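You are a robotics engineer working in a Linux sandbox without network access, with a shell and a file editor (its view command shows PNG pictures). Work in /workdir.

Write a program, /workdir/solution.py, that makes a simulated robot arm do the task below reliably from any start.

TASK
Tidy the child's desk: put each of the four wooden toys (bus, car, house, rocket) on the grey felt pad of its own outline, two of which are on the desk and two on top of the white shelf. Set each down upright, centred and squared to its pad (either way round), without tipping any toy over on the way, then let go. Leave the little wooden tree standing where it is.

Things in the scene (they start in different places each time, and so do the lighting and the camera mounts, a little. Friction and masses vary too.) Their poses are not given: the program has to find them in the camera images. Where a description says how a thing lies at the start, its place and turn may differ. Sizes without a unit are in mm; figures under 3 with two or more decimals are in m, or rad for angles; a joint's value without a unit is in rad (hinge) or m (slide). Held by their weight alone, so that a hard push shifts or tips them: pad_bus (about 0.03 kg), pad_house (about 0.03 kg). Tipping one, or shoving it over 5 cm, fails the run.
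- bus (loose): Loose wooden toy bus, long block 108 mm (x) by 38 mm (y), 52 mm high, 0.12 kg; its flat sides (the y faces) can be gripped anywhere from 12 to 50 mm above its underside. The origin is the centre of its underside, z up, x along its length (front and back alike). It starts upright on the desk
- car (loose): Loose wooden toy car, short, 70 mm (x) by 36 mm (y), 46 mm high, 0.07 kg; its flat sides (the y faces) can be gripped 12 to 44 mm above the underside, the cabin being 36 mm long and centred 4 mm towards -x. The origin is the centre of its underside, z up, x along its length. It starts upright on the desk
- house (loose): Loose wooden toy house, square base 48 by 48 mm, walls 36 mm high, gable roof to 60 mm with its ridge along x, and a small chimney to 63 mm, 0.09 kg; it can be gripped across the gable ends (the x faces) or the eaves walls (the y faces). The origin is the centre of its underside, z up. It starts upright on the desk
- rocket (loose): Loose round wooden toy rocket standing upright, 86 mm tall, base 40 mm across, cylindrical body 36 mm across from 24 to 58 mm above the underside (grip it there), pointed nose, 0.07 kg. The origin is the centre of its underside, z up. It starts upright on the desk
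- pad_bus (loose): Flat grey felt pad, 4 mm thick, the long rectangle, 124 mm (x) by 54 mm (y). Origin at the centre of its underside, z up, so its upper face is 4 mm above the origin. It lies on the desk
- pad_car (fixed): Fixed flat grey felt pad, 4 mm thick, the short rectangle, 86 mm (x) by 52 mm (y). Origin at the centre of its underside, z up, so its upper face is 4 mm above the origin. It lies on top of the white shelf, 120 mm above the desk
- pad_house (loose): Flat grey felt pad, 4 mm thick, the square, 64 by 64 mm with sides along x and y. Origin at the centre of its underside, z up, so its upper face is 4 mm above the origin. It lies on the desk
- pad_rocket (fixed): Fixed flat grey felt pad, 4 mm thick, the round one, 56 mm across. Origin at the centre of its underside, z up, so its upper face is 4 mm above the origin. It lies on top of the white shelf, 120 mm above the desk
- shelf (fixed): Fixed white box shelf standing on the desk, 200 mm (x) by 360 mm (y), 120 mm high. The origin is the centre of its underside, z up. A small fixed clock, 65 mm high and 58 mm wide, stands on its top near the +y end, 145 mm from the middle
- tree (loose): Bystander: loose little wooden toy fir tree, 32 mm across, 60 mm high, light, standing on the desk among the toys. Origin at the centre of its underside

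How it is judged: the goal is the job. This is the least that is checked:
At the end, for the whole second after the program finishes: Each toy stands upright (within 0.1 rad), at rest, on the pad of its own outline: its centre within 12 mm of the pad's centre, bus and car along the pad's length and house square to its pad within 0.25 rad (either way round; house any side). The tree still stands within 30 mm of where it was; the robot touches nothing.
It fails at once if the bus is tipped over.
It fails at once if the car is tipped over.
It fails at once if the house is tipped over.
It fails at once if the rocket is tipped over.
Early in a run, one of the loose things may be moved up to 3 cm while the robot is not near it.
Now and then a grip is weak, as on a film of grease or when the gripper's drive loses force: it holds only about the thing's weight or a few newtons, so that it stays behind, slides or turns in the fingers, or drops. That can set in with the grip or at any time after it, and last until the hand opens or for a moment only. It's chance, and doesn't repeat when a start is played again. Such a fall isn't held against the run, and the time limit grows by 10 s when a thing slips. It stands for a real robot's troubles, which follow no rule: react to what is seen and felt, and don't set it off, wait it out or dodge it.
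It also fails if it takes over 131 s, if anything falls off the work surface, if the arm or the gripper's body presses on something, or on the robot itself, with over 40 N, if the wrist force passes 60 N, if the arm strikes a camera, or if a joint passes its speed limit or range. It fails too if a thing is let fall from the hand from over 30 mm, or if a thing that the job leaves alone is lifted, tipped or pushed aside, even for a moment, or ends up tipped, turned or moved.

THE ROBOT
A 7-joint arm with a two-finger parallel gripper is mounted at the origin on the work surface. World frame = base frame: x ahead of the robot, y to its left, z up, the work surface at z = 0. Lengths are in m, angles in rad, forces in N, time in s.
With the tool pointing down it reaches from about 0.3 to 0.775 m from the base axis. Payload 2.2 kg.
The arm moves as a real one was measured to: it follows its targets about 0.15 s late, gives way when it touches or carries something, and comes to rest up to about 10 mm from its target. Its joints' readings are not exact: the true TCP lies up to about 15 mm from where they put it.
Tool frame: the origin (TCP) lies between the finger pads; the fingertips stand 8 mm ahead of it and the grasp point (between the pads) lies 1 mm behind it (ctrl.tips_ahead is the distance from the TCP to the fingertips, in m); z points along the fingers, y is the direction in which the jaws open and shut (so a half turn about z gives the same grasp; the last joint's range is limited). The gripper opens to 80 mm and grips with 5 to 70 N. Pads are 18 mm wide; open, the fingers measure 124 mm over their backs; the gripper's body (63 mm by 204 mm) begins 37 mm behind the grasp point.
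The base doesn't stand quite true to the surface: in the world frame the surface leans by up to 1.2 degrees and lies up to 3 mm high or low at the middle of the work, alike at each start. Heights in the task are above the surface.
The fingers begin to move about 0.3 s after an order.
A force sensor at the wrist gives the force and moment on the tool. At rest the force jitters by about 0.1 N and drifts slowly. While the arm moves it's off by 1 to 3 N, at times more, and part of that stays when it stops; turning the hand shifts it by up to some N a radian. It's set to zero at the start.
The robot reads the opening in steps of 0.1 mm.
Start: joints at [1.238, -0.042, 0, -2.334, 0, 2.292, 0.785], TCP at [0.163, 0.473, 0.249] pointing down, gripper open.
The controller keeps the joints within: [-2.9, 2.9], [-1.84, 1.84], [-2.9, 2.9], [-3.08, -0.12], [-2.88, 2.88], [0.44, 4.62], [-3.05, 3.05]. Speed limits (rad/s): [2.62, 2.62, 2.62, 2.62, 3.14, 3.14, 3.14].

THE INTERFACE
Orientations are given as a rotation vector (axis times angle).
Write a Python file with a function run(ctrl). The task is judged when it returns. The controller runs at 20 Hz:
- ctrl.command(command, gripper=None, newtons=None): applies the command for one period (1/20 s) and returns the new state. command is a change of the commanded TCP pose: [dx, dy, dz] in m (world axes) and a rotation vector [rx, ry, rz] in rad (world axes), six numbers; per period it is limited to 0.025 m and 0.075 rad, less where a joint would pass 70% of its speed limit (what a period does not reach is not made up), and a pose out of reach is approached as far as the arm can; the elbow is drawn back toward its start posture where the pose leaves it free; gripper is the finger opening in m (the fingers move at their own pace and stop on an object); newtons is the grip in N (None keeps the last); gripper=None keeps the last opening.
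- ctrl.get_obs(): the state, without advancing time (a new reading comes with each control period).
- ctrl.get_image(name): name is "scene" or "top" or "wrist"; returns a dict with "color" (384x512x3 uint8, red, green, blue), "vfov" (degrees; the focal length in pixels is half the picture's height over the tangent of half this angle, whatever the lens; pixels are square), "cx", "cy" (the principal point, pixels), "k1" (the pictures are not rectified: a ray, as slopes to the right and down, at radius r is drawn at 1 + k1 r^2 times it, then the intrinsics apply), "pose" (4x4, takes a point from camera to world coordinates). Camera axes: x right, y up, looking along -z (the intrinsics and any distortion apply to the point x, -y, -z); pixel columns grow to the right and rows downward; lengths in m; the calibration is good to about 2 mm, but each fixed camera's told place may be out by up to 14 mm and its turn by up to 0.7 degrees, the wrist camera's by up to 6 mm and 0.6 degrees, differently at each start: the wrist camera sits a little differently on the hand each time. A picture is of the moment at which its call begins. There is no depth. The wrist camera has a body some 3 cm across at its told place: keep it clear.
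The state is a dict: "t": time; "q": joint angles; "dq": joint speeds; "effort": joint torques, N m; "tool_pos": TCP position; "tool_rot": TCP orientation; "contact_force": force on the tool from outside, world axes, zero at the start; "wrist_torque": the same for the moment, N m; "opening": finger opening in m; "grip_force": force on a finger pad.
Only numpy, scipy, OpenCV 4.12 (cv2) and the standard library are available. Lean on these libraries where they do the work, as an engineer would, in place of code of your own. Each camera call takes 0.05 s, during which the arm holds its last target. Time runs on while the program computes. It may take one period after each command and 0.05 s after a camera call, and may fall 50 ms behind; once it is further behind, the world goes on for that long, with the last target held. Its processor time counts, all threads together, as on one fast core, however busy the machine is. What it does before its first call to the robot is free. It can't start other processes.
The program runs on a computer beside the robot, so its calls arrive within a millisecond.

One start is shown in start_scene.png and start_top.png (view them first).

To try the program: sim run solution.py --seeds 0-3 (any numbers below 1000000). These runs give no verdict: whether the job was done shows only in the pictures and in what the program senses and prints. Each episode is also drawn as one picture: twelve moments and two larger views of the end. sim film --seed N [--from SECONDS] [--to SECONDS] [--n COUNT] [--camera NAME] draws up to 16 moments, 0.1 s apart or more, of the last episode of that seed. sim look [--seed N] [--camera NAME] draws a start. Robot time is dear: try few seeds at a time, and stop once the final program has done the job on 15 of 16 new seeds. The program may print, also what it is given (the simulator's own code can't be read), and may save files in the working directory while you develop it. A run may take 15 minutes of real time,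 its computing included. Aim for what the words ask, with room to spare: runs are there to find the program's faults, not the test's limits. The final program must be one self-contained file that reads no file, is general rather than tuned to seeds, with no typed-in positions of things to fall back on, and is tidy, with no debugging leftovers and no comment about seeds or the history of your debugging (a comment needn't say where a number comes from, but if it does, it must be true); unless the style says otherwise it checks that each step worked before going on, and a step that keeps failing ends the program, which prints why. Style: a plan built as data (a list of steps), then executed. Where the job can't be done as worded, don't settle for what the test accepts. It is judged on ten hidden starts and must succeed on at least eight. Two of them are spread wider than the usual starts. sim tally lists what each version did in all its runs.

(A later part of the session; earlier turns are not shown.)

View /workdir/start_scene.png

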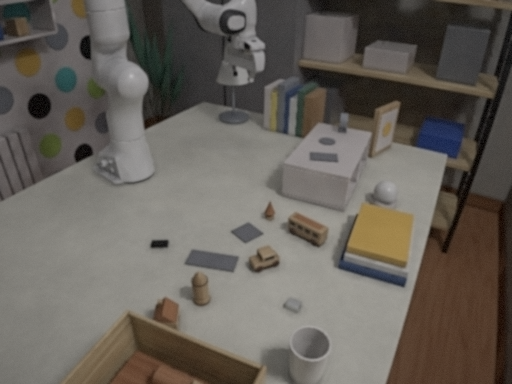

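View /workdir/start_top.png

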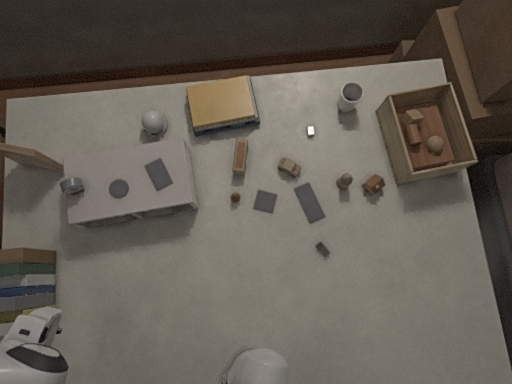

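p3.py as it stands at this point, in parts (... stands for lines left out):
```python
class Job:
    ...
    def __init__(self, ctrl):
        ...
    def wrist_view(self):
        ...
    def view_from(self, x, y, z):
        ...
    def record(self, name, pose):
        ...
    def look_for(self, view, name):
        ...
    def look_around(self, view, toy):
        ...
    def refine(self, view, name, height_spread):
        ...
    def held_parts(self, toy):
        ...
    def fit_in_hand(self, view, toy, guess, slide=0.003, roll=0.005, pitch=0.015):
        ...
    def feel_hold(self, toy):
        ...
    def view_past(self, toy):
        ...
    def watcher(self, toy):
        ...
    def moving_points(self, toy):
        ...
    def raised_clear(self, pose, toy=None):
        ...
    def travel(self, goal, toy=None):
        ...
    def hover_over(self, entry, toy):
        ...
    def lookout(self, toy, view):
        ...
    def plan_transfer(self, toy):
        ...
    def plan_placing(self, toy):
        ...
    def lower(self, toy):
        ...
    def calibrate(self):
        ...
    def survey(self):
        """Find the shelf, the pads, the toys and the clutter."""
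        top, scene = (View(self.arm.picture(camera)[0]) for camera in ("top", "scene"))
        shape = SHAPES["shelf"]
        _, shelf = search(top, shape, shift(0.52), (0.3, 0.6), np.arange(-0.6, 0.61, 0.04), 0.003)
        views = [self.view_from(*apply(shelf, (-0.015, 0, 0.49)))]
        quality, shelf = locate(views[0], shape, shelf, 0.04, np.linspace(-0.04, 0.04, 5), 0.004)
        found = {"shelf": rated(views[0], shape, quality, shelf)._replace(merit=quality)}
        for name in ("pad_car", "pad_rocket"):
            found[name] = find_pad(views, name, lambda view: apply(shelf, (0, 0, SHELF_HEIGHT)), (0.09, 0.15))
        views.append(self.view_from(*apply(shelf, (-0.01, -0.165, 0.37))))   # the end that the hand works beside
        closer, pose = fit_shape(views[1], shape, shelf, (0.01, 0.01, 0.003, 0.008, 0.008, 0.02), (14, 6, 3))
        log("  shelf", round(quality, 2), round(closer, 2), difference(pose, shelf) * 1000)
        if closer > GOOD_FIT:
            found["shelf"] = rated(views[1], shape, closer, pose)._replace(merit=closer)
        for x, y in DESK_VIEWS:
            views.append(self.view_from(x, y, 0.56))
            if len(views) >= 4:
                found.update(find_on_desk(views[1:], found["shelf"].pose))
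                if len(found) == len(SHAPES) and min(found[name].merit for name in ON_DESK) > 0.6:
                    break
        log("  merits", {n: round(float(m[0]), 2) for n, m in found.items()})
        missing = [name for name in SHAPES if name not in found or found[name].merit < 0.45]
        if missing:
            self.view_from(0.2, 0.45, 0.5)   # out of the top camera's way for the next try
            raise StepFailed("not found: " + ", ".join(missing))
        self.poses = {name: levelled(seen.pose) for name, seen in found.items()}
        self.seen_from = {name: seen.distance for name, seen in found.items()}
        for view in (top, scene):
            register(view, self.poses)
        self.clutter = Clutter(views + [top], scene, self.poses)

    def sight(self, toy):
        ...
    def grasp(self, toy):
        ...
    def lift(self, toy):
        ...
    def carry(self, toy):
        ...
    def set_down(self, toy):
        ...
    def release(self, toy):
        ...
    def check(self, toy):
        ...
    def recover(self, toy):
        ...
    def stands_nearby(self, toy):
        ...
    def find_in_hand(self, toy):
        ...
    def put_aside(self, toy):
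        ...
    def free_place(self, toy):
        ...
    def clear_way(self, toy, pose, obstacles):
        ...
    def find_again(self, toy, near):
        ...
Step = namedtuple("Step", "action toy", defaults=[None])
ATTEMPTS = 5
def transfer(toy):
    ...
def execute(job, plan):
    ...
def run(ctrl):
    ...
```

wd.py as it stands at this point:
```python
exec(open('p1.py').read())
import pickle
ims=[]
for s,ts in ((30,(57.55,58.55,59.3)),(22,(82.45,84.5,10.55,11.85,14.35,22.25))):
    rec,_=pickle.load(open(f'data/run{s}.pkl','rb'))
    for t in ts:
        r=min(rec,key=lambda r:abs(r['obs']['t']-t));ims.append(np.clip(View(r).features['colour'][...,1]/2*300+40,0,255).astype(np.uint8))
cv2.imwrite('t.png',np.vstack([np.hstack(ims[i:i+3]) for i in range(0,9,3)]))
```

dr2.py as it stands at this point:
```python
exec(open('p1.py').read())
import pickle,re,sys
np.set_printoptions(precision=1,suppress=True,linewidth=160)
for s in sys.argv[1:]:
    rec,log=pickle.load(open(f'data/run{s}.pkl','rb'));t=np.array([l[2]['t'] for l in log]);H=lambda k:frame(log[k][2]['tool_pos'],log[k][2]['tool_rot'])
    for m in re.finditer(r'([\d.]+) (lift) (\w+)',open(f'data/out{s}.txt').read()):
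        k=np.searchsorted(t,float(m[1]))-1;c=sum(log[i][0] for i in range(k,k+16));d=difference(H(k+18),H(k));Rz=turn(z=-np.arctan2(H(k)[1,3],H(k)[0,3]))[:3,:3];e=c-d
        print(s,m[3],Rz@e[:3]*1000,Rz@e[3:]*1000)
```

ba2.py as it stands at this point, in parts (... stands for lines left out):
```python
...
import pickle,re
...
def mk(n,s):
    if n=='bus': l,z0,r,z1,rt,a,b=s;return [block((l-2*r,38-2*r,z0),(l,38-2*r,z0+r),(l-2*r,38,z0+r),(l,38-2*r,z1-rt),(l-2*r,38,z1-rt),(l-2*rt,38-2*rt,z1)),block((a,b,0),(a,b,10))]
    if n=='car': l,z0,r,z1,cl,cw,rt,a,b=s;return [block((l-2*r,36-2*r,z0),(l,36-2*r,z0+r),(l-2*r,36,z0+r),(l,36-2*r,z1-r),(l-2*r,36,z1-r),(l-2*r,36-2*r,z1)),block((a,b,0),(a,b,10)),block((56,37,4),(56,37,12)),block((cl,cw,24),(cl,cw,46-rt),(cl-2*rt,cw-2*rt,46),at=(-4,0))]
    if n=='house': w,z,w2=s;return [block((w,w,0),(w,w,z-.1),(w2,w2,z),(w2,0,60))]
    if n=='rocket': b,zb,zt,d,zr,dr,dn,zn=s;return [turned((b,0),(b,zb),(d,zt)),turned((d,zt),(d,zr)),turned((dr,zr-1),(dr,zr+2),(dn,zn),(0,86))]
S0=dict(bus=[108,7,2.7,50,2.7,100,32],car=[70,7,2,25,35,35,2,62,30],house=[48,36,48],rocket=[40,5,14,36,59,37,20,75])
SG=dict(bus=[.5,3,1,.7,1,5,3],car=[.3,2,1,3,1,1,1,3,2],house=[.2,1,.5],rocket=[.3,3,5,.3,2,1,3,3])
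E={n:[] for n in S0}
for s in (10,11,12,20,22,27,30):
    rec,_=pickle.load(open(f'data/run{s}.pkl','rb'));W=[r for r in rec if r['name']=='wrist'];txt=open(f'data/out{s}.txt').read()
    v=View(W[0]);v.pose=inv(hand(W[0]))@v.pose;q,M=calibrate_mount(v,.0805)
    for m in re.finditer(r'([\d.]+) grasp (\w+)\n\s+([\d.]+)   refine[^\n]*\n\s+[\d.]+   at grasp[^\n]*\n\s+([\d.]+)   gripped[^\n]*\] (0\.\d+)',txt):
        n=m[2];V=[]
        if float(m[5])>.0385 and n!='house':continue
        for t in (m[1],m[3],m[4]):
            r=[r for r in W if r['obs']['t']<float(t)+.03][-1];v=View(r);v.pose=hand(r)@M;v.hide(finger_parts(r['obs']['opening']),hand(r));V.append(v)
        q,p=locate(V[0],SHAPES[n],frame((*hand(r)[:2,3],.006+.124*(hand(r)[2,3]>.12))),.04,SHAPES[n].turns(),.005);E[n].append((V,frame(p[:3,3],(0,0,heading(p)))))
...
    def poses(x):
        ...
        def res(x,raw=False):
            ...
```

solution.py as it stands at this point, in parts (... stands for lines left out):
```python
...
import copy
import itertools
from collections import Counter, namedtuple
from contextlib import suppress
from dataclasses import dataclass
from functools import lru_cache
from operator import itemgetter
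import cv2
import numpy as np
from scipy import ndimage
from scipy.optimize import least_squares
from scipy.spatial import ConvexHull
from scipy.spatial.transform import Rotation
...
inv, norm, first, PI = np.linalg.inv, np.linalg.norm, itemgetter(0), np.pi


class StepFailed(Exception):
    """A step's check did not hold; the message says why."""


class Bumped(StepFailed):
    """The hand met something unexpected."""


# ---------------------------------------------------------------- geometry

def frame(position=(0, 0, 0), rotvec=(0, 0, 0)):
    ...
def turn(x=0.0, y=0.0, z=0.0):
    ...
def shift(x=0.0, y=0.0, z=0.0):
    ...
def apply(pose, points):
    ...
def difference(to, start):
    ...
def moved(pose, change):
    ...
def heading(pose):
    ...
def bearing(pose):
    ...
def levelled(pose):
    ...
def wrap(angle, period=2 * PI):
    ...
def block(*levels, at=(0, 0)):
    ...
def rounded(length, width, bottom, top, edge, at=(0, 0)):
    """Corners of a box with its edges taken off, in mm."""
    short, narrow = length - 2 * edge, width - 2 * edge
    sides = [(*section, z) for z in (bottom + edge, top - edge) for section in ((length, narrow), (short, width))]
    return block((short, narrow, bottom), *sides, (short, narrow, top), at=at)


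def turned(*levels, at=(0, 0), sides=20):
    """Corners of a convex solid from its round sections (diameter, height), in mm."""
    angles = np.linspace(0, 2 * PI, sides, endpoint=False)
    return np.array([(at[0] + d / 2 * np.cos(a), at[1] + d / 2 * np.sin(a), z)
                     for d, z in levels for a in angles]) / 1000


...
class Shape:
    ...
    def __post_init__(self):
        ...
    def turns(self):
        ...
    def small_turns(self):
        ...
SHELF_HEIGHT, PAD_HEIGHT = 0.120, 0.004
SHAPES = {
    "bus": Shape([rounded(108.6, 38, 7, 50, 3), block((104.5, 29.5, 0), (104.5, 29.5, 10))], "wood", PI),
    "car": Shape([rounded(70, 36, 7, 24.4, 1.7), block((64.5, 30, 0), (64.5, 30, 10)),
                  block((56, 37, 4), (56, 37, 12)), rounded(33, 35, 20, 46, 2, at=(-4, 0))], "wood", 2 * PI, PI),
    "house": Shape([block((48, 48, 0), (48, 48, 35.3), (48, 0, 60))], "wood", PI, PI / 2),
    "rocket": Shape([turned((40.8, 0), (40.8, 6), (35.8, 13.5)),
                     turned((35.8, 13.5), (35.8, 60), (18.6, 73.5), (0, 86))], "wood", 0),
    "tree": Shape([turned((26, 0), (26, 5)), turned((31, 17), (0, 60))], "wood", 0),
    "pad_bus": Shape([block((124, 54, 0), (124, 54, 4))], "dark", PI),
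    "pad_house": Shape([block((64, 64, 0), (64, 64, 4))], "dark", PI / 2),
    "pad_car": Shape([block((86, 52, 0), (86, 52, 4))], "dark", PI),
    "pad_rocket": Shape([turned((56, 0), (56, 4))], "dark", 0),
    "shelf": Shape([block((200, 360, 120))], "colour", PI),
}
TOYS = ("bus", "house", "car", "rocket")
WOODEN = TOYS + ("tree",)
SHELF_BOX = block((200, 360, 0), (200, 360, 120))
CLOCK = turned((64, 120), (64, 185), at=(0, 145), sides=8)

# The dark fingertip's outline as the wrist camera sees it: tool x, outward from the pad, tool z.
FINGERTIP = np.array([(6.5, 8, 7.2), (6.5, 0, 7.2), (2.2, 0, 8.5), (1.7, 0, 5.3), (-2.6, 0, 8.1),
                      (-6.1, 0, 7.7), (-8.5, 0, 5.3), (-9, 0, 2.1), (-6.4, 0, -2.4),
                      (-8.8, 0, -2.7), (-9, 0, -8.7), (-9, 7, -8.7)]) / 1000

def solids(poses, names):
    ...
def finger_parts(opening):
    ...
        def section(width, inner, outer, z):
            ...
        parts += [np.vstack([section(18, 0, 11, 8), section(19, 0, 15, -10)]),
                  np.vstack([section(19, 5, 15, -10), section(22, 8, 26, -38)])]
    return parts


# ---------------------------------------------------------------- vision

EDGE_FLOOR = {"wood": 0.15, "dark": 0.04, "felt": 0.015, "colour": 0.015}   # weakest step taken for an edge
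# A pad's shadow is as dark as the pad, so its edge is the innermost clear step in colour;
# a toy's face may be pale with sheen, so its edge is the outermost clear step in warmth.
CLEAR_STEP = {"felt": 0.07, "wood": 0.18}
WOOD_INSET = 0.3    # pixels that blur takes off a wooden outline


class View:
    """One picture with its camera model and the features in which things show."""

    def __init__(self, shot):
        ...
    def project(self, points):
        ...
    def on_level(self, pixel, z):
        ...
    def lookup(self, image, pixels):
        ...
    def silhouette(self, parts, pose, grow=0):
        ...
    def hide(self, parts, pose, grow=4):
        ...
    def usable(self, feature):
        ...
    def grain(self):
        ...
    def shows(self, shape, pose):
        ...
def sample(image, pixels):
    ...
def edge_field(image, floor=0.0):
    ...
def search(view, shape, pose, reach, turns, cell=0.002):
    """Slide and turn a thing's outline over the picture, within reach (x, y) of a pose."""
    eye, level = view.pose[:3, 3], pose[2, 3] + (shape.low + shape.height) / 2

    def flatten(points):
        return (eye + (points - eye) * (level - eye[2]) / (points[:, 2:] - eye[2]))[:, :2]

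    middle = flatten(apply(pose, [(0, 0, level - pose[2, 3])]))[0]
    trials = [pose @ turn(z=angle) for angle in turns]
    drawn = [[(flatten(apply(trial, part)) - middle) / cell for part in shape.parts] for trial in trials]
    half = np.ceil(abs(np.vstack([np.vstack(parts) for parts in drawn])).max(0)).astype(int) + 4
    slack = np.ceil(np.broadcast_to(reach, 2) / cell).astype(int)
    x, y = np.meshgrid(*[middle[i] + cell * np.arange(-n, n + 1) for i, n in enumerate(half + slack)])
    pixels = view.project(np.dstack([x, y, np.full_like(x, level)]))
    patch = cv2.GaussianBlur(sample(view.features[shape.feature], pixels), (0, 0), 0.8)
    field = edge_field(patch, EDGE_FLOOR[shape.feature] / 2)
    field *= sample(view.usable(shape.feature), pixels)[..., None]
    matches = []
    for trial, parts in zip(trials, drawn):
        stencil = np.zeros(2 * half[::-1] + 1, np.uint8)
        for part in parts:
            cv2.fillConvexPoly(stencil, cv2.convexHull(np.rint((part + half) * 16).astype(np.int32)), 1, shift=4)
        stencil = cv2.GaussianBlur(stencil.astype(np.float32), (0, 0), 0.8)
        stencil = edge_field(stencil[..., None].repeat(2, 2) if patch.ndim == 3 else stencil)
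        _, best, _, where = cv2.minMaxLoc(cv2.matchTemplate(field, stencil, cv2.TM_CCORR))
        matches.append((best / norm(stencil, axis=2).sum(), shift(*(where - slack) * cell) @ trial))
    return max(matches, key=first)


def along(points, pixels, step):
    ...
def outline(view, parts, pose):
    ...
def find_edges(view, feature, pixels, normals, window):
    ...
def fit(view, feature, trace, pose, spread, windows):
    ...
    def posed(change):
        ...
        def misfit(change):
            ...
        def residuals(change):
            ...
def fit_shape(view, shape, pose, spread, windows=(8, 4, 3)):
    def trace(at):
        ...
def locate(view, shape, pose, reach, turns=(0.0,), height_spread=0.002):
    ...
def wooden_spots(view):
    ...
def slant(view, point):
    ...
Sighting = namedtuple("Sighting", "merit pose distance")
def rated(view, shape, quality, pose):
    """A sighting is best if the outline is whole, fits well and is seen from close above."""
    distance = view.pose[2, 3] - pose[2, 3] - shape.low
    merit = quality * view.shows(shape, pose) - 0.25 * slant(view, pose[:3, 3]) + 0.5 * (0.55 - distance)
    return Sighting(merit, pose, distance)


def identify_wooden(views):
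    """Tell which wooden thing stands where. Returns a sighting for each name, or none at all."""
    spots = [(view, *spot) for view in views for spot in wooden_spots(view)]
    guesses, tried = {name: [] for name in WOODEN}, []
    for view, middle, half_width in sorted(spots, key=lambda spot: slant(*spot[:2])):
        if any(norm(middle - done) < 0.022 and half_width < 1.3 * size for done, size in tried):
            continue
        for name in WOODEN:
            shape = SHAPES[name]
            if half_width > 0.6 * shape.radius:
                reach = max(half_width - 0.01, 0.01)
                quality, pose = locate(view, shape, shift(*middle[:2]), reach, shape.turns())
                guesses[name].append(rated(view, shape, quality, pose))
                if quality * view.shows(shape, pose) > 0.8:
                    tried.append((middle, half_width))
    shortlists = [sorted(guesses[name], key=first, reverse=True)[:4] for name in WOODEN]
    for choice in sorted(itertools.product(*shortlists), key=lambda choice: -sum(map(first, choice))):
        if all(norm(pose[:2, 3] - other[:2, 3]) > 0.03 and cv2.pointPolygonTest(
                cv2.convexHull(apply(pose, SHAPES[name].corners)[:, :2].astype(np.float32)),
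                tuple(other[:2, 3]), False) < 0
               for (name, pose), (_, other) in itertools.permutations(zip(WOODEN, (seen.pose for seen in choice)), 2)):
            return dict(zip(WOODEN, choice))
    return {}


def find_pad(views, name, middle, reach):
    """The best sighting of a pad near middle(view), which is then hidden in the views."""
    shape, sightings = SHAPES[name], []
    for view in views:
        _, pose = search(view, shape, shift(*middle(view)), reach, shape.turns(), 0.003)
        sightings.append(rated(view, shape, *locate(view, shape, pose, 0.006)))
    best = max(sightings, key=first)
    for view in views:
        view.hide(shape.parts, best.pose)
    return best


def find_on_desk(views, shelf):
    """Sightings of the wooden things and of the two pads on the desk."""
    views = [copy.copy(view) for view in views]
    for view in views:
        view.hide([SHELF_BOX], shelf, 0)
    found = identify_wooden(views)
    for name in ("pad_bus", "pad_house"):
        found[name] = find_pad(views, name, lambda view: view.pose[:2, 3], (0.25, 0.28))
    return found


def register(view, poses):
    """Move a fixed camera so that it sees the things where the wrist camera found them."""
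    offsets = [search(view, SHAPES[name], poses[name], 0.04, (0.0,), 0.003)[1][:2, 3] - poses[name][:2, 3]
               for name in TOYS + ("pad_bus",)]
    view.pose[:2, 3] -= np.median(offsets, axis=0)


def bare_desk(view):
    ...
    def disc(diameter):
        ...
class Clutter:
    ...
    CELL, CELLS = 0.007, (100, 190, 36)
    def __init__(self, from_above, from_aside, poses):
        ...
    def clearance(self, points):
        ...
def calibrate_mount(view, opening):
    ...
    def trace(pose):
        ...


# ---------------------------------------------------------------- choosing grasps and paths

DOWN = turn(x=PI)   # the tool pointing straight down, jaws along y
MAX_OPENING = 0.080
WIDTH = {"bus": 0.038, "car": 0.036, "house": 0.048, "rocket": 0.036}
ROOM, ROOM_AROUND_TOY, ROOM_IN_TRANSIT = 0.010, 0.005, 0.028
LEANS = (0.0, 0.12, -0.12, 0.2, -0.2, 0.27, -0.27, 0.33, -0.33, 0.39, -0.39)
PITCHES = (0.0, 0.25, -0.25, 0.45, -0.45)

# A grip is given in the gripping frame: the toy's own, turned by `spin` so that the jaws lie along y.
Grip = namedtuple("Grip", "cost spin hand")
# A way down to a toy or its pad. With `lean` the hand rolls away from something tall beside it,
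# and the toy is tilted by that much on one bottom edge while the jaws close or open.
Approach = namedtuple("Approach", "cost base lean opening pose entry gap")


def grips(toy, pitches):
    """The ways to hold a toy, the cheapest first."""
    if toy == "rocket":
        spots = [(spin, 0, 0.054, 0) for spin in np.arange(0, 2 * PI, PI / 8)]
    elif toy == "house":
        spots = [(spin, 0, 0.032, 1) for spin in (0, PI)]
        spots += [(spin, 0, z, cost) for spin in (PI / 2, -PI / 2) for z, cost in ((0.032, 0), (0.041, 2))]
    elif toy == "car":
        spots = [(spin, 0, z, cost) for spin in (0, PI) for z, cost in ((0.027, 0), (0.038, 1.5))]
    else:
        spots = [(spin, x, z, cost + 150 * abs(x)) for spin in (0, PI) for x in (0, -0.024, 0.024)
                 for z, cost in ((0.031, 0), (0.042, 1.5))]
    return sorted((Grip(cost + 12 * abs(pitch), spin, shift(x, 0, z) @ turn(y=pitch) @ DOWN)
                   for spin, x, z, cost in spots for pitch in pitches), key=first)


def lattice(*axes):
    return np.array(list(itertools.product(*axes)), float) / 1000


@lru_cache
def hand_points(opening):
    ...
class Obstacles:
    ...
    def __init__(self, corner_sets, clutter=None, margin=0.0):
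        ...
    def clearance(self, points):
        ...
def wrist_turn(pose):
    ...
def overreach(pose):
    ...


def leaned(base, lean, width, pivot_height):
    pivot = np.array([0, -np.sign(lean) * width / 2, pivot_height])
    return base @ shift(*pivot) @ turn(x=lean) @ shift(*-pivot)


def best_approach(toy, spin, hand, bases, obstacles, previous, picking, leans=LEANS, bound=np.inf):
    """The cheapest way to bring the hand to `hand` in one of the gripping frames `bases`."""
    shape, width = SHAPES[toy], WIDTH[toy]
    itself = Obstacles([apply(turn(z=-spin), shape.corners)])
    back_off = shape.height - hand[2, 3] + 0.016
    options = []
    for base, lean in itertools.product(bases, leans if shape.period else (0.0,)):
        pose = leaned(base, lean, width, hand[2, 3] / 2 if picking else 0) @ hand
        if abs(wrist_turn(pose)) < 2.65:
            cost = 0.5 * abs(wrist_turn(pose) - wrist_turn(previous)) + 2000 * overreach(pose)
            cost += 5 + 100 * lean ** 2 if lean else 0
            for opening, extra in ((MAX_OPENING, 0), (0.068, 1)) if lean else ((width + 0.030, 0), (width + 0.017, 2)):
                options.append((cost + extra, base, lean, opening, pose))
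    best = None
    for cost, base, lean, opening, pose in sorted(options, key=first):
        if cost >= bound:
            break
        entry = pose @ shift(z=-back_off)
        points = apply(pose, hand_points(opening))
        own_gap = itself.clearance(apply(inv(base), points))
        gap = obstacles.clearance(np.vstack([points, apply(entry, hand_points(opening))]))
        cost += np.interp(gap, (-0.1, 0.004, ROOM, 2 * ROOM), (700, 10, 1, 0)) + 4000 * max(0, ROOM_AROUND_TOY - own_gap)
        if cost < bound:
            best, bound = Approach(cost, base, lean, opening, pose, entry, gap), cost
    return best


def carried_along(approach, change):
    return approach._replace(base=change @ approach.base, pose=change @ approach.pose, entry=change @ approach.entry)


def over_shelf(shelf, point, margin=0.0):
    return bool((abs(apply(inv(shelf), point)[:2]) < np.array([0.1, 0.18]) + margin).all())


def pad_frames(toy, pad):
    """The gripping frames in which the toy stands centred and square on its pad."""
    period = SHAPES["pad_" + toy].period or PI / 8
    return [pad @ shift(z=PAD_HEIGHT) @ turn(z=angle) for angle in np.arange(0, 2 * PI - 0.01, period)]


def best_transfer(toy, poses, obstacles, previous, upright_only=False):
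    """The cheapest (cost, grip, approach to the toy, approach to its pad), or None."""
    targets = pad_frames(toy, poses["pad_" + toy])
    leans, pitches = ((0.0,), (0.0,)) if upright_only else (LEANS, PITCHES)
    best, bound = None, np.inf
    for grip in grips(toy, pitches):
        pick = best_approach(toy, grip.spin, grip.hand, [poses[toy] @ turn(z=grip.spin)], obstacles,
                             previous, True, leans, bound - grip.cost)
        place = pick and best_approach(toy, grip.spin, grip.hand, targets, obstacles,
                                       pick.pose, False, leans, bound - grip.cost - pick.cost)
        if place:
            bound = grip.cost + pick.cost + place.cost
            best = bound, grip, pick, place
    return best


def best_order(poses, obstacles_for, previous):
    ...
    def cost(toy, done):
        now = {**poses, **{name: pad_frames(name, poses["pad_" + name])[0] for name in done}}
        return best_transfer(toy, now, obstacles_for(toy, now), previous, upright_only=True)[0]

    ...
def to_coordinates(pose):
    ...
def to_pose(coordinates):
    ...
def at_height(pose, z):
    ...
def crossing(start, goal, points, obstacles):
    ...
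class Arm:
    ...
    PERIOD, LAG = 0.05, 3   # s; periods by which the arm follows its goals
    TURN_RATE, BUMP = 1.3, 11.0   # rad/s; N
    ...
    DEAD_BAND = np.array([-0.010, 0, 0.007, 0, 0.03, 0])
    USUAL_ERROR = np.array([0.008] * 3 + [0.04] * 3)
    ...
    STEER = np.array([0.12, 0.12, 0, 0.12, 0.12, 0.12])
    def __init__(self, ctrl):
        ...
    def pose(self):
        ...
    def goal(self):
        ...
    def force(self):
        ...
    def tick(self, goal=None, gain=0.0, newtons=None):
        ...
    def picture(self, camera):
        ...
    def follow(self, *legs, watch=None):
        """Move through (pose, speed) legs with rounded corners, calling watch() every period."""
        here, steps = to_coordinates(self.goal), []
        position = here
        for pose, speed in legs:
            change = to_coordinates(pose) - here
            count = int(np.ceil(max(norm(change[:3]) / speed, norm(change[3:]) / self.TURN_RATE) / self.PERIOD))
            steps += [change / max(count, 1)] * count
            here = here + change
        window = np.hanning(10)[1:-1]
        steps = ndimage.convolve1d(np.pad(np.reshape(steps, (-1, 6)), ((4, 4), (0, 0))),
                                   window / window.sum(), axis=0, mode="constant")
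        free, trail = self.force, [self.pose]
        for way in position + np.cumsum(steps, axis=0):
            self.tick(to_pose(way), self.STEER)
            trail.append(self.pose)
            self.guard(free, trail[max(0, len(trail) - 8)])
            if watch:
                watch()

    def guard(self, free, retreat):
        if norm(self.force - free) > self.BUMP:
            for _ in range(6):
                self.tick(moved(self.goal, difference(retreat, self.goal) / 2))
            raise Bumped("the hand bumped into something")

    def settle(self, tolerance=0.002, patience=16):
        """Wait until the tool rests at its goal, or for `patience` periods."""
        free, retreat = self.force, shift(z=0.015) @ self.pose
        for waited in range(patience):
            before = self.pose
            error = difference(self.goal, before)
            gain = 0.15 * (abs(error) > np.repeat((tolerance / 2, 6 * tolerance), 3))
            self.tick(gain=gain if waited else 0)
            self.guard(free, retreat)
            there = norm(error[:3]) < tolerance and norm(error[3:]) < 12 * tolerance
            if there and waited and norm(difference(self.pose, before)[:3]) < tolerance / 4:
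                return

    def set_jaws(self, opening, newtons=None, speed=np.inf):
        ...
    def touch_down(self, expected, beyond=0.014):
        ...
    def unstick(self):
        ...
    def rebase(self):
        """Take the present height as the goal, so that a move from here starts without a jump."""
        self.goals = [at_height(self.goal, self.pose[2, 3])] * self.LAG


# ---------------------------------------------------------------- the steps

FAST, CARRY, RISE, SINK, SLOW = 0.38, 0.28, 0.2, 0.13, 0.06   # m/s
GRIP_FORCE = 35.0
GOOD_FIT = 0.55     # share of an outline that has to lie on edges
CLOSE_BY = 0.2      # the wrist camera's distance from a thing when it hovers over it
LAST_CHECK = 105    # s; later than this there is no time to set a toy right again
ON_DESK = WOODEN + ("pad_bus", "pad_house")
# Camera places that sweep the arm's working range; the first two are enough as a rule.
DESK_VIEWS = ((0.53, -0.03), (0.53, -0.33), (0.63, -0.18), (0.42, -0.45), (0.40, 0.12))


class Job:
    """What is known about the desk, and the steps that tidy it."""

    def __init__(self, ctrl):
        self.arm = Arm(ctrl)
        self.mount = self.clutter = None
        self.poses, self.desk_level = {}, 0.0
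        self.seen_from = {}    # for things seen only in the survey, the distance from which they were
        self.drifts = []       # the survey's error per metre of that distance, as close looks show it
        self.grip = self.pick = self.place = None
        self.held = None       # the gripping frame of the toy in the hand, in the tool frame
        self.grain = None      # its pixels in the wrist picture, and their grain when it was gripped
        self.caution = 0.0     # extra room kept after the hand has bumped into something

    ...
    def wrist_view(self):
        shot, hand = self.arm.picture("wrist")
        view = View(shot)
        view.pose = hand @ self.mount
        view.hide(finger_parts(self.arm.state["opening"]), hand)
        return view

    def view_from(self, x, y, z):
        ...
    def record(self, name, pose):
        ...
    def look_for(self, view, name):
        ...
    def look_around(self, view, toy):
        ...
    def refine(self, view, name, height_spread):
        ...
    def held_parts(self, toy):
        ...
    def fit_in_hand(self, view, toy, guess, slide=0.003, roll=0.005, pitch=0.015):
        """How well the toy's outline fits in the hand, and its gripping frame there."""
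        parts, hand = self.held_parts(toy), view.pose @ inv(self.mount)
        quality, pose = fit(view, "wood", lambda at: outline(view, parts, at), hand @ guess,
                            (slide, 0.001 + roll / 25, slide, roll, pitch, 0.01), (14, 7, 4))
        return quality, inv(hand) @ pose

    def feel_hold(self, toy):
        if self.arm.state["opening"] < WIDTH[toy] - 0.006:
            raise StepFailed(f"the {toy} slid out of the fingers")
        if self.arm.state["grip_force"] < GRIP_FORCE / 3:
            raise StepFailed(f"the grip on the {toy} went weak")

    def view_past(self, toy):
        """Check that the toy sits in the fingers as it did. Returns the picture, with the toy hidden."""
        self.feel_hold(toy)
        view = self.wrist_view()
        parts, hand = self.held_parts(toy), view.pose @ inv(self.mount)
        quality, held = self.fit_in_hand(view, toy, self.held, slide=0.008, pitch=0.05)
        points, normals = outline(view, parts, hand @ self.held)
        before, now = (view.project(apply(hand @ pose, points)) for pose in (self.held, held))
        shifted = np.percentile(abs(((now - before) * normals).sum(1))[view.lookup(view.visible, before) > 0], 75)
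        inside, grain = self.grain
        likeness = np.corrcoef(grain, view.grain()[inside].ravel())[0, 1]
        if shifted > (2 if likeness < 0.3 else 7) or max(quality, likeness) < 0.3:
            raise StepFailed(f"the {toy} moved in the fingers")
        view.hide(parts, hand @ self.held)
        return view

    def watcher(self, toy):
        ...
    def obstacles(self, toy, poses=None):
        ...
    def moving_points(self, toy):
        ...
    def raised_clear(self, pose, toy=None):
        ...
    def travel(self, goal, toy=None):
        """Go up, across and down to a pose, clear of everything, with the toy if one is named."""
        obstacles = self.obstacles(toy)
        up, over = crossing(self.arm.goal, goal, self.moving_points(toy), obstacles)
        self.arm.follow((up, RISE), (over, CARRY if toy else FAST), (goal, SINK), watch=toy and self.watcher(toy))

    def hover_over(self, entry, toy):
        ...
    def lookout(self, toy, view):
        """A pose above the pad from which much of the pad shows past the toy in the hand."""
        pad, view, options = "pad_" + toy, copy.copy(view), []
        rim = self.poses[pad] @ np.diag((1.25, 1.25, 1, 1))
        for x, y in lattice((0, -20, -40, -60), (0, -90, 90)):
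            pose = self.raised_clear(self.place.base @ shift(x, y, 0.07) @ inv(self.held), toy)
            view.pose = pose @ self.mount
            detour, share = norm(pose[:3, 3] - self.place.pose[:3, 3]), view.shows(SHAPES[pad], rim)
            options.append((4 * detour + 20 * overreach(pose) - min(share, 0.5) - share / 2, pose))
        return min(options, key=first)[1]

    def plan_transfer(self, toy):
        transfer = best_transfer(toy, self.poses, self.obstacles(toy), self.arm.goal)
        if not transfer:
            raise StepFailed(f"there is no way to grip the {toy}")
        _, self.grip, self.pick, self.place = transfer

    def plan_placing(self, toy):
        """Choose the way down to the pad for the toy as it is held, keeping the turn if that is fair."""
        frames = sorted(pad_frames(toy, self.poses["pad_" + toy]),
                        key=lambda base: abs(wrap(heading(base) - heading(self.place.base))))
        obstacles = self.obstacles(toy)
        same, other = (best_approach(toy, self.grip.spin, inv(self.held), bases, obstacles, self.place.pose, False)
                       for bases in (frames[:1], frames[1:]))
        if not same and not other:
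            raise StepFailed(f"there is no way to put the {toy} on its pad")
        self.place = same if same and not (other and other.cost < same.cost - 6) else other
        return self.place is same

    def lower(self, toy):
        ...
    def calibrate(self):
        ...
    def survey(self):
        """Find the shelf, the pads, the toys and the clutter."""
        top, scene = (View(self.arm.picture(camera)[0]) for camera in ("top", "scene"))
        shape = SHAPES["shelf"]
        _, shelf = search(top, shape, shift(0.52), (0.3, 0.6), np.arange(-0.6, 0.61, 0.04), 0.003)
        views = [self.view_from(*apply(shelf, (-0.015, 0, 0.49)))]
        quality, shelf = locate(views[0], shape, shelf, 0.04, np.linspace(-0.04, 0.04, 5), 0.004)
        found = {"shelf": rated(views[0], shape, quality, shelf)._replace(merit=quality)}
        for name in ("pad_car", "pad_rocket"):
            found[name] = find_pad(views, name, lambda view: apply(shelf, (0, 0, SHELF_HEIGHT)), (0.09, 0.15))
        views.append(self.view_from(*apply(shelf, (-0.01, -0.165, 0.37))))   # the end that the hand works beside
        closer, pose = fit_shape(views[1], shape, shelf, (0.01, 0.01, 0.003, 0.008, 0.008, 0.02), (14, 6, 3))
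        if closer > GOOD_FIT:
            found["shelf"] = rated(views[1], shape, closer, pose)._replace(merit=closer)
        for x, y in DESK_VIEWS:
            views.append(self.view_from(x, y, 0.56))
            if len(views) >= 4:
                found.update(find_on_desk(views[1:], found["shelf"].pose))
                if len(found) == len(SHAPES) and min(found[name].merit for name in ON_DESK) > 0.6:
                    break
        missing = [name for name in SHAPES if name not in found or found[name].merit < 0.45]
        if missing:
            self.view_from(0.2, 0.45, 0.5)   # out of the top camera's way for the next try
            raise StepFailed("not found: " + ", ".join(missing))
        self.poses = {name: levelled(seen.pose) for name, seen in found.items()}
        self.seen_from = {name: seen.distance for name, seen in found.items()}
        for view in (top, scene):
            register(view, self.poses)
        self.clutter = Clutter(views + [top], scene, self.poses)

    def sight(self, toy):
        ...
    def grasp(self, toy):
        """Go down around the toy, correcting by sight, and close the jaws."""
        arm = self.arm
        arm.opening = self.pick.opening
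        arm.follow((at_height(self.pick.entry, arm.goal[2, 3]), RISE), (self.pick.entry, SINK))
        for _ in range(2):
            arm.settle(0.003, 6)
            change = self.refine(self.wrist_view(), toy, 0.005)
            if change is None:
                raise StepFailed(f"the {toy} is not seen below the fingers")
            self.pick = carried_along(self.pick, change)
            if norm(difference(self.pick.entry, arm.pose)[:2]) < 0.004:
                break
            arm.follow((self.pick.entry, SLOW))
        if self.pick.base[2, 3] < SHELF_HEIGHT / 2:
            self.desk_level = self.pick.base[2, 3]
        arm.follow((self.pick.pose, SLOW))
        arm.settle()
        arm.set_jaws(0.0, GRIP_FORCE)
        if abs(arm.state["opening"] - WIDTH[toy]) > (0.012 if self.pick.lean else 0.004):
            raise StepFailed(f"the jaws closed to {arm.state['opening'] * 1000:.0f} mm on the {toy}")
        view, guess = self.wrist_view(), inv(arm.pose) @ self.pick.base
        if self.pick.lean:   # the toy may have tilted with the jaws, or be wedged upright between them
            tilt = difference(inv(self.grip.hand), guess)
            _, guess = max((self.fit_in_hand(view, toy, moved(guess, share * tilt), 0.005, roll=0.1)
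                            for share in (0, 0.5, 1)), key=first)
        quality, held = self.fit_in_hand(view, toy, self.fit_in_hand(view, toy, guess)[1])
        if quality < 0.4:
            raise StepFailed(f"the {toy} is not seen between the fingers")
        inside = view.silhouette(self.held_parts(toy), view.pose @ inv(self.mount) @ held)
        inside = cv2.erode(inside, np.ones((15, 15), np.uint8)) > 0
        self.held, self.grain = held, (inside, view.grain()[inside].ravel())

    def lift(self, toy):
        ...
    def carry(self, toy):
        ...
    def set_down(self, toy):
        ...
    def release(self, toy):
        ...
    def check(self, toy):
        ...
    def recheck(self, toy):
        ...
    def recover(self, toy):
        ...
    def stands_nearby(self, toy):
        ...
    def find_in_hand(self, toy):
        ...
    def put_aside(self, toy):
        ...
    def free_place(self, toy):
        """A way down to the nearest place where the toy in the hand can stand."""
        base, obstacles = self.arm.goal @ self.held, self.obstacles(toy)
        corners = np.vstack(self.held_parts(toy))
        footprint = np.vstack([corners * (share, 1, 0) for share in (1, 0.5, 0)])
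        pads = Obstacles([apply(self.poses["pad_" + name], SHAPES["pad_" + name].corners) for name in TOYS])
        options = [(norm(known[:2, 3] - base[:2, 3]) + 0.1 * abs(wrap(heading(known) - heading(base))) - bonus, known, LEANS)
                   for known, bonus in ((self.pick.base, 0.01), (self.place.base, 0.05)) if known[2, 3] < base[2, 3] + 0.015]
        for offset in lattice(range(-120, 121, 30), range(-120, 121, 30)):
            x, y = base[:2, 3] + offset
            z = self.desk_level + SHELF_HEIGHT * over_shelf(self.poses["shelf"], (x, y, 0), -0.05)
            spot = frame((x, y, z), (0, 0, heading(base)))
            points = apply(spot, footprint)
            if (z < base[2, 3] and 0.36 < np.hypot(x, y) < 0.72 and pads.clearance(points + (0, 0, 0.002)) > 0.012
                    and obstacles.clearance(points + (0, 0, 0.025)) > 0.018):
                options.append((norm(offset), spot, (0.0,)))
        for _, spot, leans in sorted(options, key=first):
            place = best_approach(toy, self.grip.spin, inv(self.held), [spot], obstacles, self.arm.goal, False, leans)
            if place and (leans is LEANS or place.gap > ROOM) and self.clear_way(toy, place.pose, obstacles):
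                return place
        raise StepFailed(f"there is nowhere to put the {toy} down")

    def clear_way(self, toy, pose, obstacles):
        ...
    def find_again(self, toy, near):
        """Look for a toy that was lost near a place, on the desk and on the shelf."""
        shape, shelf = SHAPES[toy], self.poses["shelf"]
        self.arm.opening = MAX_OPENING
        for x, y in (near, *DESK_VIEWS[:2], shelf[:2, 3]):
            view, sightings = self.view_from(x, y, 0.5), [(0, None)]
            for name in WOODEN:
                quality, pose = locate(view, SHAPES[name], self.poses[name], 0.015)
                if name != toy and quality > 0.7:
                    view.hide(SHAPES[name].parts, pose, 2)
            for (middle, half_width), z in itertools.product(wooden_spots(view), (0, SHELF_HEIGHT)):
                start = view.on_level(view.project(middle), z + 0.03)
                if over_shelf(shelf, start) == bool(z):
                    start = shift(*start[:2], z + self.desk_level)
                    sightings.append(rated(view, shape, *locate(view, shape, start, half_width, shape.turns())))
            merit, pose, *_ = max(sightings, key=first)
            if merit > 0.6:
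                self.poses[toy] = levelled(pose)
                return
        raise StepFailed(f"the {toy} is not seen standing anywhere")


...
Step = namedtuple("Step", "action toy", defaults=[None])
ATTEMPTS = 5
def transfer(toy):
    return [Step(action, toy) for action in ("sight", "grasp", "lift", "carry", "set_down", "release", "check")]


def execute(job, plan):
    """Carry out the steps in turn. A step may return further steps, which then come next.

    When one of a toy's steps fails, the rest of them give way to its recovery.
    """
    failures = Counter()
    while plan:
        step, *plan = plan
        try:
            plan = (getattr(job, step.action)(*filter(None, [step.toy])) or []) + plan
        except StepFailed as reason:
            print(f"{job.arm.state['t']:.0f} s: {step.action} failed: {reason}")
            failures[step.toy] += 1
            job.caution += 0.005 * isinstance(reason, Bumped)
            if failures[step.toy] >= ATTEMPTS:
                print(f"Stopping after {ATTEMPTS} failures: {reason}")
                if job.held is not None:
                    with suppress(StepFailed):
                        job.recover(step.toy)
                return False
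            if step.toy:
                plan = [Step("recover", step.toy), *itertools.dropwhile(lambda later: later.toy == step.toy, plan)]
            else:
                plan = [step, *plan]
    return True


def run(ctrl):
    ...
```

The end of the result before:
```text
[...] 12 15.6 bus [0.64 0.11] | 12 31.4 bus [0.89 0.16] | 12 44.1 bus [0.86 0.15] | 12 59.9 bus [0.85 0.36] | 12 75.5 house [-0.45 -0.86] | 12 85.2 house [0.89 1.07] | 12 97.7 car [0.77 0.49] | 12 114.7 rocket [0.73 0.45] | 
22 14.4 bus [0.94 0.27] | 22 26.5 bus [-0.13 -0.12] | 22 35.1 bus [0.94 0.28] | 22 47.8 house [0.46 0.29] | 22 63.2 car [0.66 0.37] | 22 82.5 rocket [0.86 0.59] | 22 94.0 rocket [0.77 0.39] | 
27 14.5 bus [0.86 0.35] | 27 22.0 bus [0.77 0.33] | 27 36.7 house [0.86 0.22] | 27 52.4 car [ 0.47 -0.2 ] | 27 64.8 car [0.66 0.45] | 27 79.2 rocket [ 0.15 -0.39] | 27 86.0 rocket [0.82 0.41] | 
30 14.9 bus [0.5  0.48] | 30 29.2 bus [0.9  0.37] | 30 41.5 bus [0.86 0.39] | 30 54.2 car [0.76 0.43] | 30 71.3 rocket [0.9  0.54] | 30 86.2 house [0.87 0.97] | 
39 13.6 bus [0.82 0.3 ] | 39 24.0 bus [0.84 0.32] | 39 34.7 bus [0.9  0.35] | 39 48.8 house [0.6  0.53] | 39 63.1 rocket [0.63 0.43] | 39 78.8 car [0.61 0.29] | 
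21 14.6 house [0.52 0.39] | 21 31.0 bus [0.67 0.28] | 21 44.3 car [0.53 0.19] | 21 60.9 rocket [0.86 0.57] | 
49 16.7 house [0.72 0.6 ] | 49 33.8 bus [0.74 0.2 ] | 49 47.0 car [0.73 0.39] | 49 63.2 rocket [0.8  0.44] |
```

```bash
cd /workdir; python3 - <<'E'
s=open('/workdir/src.py').read()
def rep(a,b):
    global s
    assert a in s,a
    s=s.replace(a,b)
def cut(a,b,new):
    global s
    i=s.index(a);j=s.index(b,i);s=s[:i]+new+s[j:]
rep('{"wood": 0.15, "dark"','{"wood": 0.08, "dark"');rep('"wood": 0.18}','"wood": 0.1}')
rep("EDGE_FLOOR[shape.feature] / 2)","SEARCH_FLOOR[shape.feature])")
rep("# A pad's shadow is as dark",'SEARCH_FLOOR = {"wood": 0.075, "dark": 0.02, "colour": 0.0075}   # slope that counts as half an edge\n# A pad\'s shadow is as dark')
rep("CLOCK = turned((64, 120), (64, 185), at=(0, 145), sides=8)","CLOCK = block((44, 62, 120), (44, 62, 168), (44, 30, 186), at=(0, 145))")
rep(", at=(0, 0), sides=20)",", sides=20)");rep("(at[0] + d / 2 * np.cos(a), at[1] + d / 2 * np.sin(a), z)\n                     for d","(d / 2 * np.cos(a), d / 2 * np.sin(a), z) for d")
rep("FAST, CARRY, RISE, SINK, SLOW = 0.38,","FAST, CARRY, RISE, SINK, SLOW = 0.33,")
# grips with their own width
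cut("WIDTH = {","ROOM, ROOM_A","")
rep('"cost spin hand")','"cost spin hand width")')
cut('    if toy == "rocket":\n        spots',"def lattice",'''    along, across = (0, PI), (PI / 2, -PI / 2)
    choices = {   # spins; offset along the toy, height and width in mm; cost
        "rocket": [(np.arange(0, 2 * PI, PI / 8), 0, 54, 36, 0)],
        "house": [(across, 0, 32, 48, 0), (along, 0, 32, 48, 1), (across, 0, 41, 48, 2)],
        "car": [(along, 0, 27, 36, 0), (along, 0, 38, 36, 1.5), (along, 0, 42, 36, 4), (across, 0, 19, 70, 16)],
        "bus": [(along, x, z, 38, cost + 0.15 * abs(x)) for x in (0, -24, 24) for z, cost in ((31, 0), (42, 1.5))],
    }
    return sorted((Grip(cost + 12 * abs(pitch), spin, shift(x / 1000, 0, z / 1000) @ turn(y=pitch) @ DOWN, width / 1000)
                   for spins, x, z, width, cost in choices[toy] for spin in spins for pitch in pitches), key=first)


''')
cut("def best_approach(","def carried_along",'''def best_approach(toy, grip, bases, obstacles, previous, picking=False, leans=LEANS, bound=np.inf):
    """The cheapest way to bring the hand to its grip in one of the gripping frames `bases`, or None."""
    shape, hand = SHAPES[toy], grip.hand
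    itself = Obstacles([apply(turn(z=-grip.spin), shape.corners)])
    back_off = shape.height - hand[2, 3] + 0.016
    options, best = [], None
    for base, lean in itertools.product(bases, leans if shape.period else (0.0,)):
        pose = leaned(base, lean, grip.width, hand[2, 3] / 2 if picking else 0) @ hand
        if abs(wrist_turn(pose)) < 2.65:
            cost = 0.5 * abs(wrist_turn(pose) - wrist_turn(previous)) + 2000 * overreach(pose)
            cost += 5 + 100 * lean ** 2 if lean else 0
            for play, extra in ((0.044, 0), (0.032, 1)) if lean else ((0.030, 0), (0.017, 2)):
                options.append((cost + extra, base, lean, min(grip.width + play, MAX_OPENING), pose))
    for cost, base, lean, opening, pose in sorted(options, key=first):
        if cost >= bound:
            break
        entry, points = pose @ shift(z=-back_off), apply(pose, hand_points(opening))
        gap = obstacles.clearance(np.vstack([points, apply(entry, hand_points(opening))]))
        cost += np.interp(gap, (-0.1, 0.004, ROOM, 2 * ROOM), (700, 10, 1, 0))
        cost += 4000 * max(0, ROOM_AROUND_TOY - itself.clearance(apply(inv(base), points)))
        if cost < bound:
            best, bound = Approach(cost, base, lean, opening, pose, entry, gap), cost
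    return best


''')
rep("def pad_frames(toy, pad):","def pad_frames(toy, pad, spin=0.0):");rep("turn(z=angle) for angle in np.arange(0, 2 * PI - 0.01","turn(z=spin + angle) for angle in np.arange(0, 2 * PI - 0.01")
rep('''    targets = pad_frames(toy, poses["pad_" + toy])
''','')
cut("        pick = best_approach(toy, grip.spin","        if place:",'''        source, targets = poses[toy] @ turn(z=grip.spin), pad_frames(toy, poses["pad_" + toy], grip.spin)
        pick = best_approach(toy, grip, [source], obstacles, previous, True, leans, bound - grip.cost)
        place = pick and best_approach(toy, grip, targets, obstacles, pick.pose, False, leans,
                                       bound - grip.cost - pick.cost)
''')
rep("        return best_transfer(toy, now, obstacles_for(toy, now), previous, upright_only=True)[0]",'''        beside_rocket = toy == "car" and "rocket" in done
        return best_transfer(toy, now, obstacles_for(toy, now), previous, upright_only=True)[0] + 4 * beside_rocket''')
rep('''pad_frames(toy, self.poses["pad_" + toy]),
''','''pad_frames(toy, self.poses["pad_" + toy], self.grip.spin),
''')
cut("        obstacles = self.obstacles(toy)\n        same, other","        if not same and",'''        same, other = (self.way_down(toy, bases, self.place.pose) for bases in (frames[:1], frames[1:]))
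''')
rep('''    def plan_placing(''','''    def way_down(self, toy, bases, previous, leans=LEANS):
        """The best way to stand the toy, as it sits in the hand now, in one of some gripping frames."""
        grip = self.grip._replace(hand=inv(self.held))
        return best_approach(toy, grip, bases, self.obstacles(toy), previous, leans=leans)

    def plan_placing(''')
rep("place = best_approach(toy, self.grip.spin, inv(self.held), [spot], obstacles, self.arm.goal, False, leans)","place = self.way_down(toy, [spot], self.arm.goal, leans)")
s=s.replace("WIDTH[toy]","self.grip.width")
rep("arm.state[\"opening\"] < self.grip.width + 0.008","arm.state[\"opening\"] < self.grip.width + 0.006")
# slip by grain
cut("        parts, hand = self.held_parts(toy), view.pose @ inv(self.mount)\n        quality, held = self.fit_in_hand(view, toy, self.held, slide=0.008","        return view\n",'''        (inside, known), grain = self.grain, view.grain()
        still, *shifted = (np.corrcoef(known.ravel(), np.roll(grain, rows, axis=0)[inside].ravel())[0, 1]
                           for rows in (0, -4, 4, -8, 8))
        if still < .45 or still < max(shifted) + .05: log("  hold", round(still, 2), round(max(shifted), 2))
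        if still < max(0.25, max(shifted) - 0.05):
            raise StepFailed(f"the {toy} moved in the fingers")
        known += 0.25 * (grain[inside] - known)   # follow the changing light
        view.hide(self.held_parts(toy), view.pose @ inv(self.mount) @ self.held)
''')
rep("view.grain()[inside].ravel())\n\n    def lift","view.grain()[inside])\n\n    def lift")
rep("        inside = cv2.erode(inside, np.ones((15, 15), np.uint8)) > 0\n","        inside[-20:] = 0   # the gripper's body shows along the bottom\n        inside = cv2.erode(inside, np.ones((15, 15), np.uint8)) > 0\n")
rep("and their grain when it was gripped","and the grain seen there")
# lookout
rep("        rim = self.poses[pad] @ np.diag((1.25, 1.25, 1, 1))\n","        leeway = [self.poses[pad] @ np.diag((scale, scale, 1, 1)) for scale in (0.75, 1.25)]\n")
rep("            detour, share = norm(pose[:3, 3] - self.place.pose[:3, 3]), view.shows(SHAPES[pad], rim)\n","            detour = norm(pose[:3, 3] - self.place.pose[:3, 3])\n            share = min(view.shows(SHAPES[pad], rim) for rim in leeway)\n")
# guard
rep("free, trail = self.force, [self.pose]","limit = self.force_limit()")
rep("            trail.append(self.pose)\n            self.guard(free, trail[max(0, len(trail) - 8)])\n","            self.guard(limit)\n")
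cut("    def guard(","    def settle",'''    def force_limit(self):
        return max(self.BUMP, norm(self.force) + self.BUMP / 2)

    def guard(self, limit):
        """On too much force, give way to it and fail."""
        if norm(self.force) > limit:
            retreat = shift(*0.012 * self.force / norm(self.force)) @ self.pose
            for _ in range(8):
                change = difference(retreat, self.goal)
                self.tick(moved(self.goal, change * min(0.6, 0.015 / (norm(change[:3]) + 1e-9))))
            raise Bumped("the hand bumped into something")

''')
rep("free, retreat = self.force, shift(z=0.015) @ self.pose","limit = self.force_limit()");rep("self.guard(free, retreat)","self.guard(limit)")
rep("1.3, 11.0","1.3, 12.0")
# incremental survey
cut("def identify_wooden","def find_pad",'''def guess_wooden(views):
    """Sightings of each wooden thing at each patch of wood colour, taken in the view most above it."""
    spots = [(view, *spot) for view in views for spot in wooden_spots(view)]
    guesses, explained = {name: [] for name in WOODEN}, []
    for view, middle, half_width in sorted(spots, key=lambda spot: slant(*spot[:2])):
        if any(norm(middle - done) < 0.022 and half_width < 1.3 * size for done, size in explained):
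            continue
        for name in WOODEN:
            shape = SHAPES[name]
            if half_width > 0.6 * shape.radius:
                reach = max(half_width - 0.01, 0.01)
                quality, pose = locate(view, shape, shift(*middle[:2]), reach, shape.turns())
                guesses[name].append(rated(view, shape, quality, pose))
                if quality * view.shows(shape, pose) > 0.8:
                    explained.append((middle, half_width))
    return guesses


def assign_wooden(guesses):
    """The best sighting of each wooden thing such that no two overlap; none at all if there is no such."""
    def overlaps(name, pose, other):
        plan = cv2.convexHull(apply(pose, SHAPES[name].corners)[:, :2].astype(np.float32))
        return norm(pose[:2, 3] - other[:2, 3]) < 0.03 or cv2.pointPolygonTest(plan, tuple(other[:2, 3]), False) > 0

    shortlists = [sorted(guesses[name], key=first, reverse=True)[:4] for name in WOODEN]
    for choice in sorted(itertools.product(*shortlists), key=lambda choice: -sum(map(first, choice))):
        found = dict(zip(WOODEN, choice))
        if not any(overlaps(a, found[a].pose, found[b].pose) for a, b in itertools.permutations(WOODEN, 2)):
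            return found
    return {}


''')
cut("def find_on_desk","def register",'''def find_on_desk(views, shelf, guesses):
    """Add to the guesses what these views show on the desk, and return the best sighting of each thing."""
    views = [copy.copy(view) for view in views]
    for view in views:
        view.hide([SHELF_BOX], shelf, 0)
    for name, sightings in guess_wooden(views).items():
        guesses[name] += sightings
    found = assign_wooden(guesses)
    for name in ("pad_bus", "pad_house"):
        guesses[name].append(find_pad(views, name, lambda view: view.pose[:2, 3], (0.25, 0.28)))
        found[name] = max(guesses[name], key=first)
    return found


''')
cut("        for x, y in DESK_VIEWS:\n            views.append","        log(\"  merits\"",'''        views += [self.view_from(x, y, SURVEY_HEIGHT) for x, y in DESK_VIEWS[:2]]
        guesses = {name: [] for name in ON_DESK}
        found.update(find_on_desk(views[1:], found["shelf"].pose, guesses))
        for place in (None, *DESK_VIEWS[2:]):   # first right above the most doubtful thing
            doubtful = min((found[name] for name in ON_DESK if name in found), key=first)
            if len(found) == len(SHAPES) and doubtful.merit > 0.6:
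                break
            views.append(self.view_from(*(place or np.clip(doubtful.pose[:2, 3], (0.38, -0.5), 0.7)), SURVEY_HEIGHT))
            found.update(find_on_desk(views[-1:], found["shelf"].pose, guesses))
''')
rep("# Camera places","SURVEY_HEIGHT = 0.56\n# Camera places")
# a toy that cannot be found is left until the others are done
rep('''                plan = [Step("recover", step.toy), *itertools.dropwhile(lambda later: later.toy == step.toy, plan)]
''','''                others = [later for later in plan if later.toy != step.toy]
                recovery = [Step("recover", step.toy)]
                plan = others + recovery if isinstance(reason, Lost) else recovery + others
''')
rep('''class Bumped(''','''class Lost(StepFailed):
    """A toy is not seen standing anywhere."""


class Bumped(''')
rep('raise StepFailed(f"the {toy} is not seen standing anywhere")','raise Lost(f"the {toy} is not seen standing anywhere; it may have fallen over")')
rep("the rest of them give way to its recovery.","the rest of them give way to its recovery. A toy that is lost\n    is looked for again once the others are done.")
open('/workdir/src.py','w').write(s)
E
cat > t6.py <<'E'
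# replay hover -> entry -> in-hand fits with different edge thresholds
exec(open('src.py').read())
import pickle,re
np.set_printoptions(precision=1,suppress=True,linewidth=160)
hand=lambda r:frame(r['obs']['tool_pos'],r['obs']['tool_rot']);E=[]
for s in (10,21,22,27,30,39,49):
    rec,_=pickle.load(open(f'data/run{s}.pkl','rb'));W=[r for r in rec if r['name']=='wrist'];txt=open(f'data/out{s}.txt').read()
    v=View(W[0]);v.pose=inv(hand(W[0]))@v.pose;q,M=calibrate_mount(v,.0805)
    for m in re.finditer(r'([\d.]+) grasp (\w+)\n\s+([\d.]+)   refine[^\n]*\n\s+[\d.]+   at grasp[^\n]*\n\s+([\d.]+)   gripped',txt):
        V=[]
        for t in (m[1],m[3],m[4]):
            r=[r for r in W if r['obs']['t']<float(t)+.03][-1];v=View(r);v.pose=hand(r)@M;v.hide(finger_parts(r['obs']['opening']),hand(r));V.append(v)
        E.append((m[2],V,hand(r)))
for th in (.18,.1,.06):
    CLEAR_STEP['wood']=th;EDGE_FLOOR['wood']=th*.8;R={n:[] for n in TOYS}
    for n,V,H in E:
        q,p=locate(V[0],SHAPES[n],shift(*H[:2,3],.006+.124*(H[2,3]>.12)),.04,SHAPES[n].turns(),.006);p=levelled(p)
        q1,p1=fit_shape(V[1],SHAPES[n],p,(.005,.005,.005,.01,.01,.03),(14,6,3));q2,p2=fit_shape(V[2],SHAPES[n],levelled(p1),(.003,.003,.003,.005,.015,.01),(14,7,4))
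        d=turn(z=-heading(H))[:3,:3]@(p2-p)[:3,3]*1000;R[n].append((q,q1,q2,d[0]/10,d[2]/10))
    for n in TOYS: print(th,n,len(R[n]),(np.mean(R[n],0)*10),np.std(R[n],0)*10,np.min(R[n],0)*10)
E
python3 t6.py
```

```text
0.18 bus 12 [ 9.3  9.   8.4 -0.6  0.1] [0.8 0.7 1.1 2.1 1.7] [ 7.1  7.5  6.9 -6.3 -3.4]
0.18 house 5 [9.2 9.  9.6 1.4 1.8] [0.4 0.3 0.4 0.2 0.8] [8.6 8.6 9.1 1.1 1.1]
0.18 car 8 [ 8.9  8.7  9.2  0.2 -0.9] [0.5 0.6 0.4 1.9 1.9] [ 7.8  8.   8.5 -3.2 -4.2]
0.18 rocket 9 [ 9.6  9.3  9.3 -0.3 -0.6] [0.4 0.5 1.  1.3 0.6] [ 9.   8.1  6.5 -2.2 -1.4]
0.1 bus 12 [9.3 8.9 8.9 0.4 0.4] [0.8 0.8 0.9 1.3 1.2] [ 7.   7.6  7.4 -1.8 -1.5]
0.1 house 5 [9.2 9.  9.8 1.4 2.6] [0.4 0.4 0.2 0.3 1.3] [8.7 8.3 9.6 1.1 1.2]
0.1 car 8 [ 8.8  8.8  9.   0.1 -1.1] [0.6 0.6 0.5 2.1 2.2] [ 7.4  8.   7.8 -3.2 -4.8]
0.1 rocket 9 [ 9.6  9.5  9.4 -0.2 -0.3] [0.3 0.3 0.5 1.4 0.7] [ 9.1  8.8  8.5 -2.2 -1.4]
0.06 bus 12 [9.3 8.9 8.8 0.4 0.4] [0.8 0.8 1.  1.3 1.3] [ 7.   7.6  6.9 -1.8 -1.5]
0.06 house 5 [9.2 9.  9.8 1.4 2.6] [0.4 0.4 0.1 0.3 1.3] [8.7 8.3 9.7 1.1 1.2]
0.06 car 8 [ 8.8  8.8  8.9  0.1 -1.1] [0.6 0.6 0.6 2.1 2.2] [ 7.4  8.   7.6 -3.2 -4.5]
0.06 rocket 9 [ 9.6  9.5  9.3 -0.2 -0.3] [0.3 0.3 0.5 1.3 0.7] [ 9.2  8.8  8.3 -2.2 -1.4]
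```

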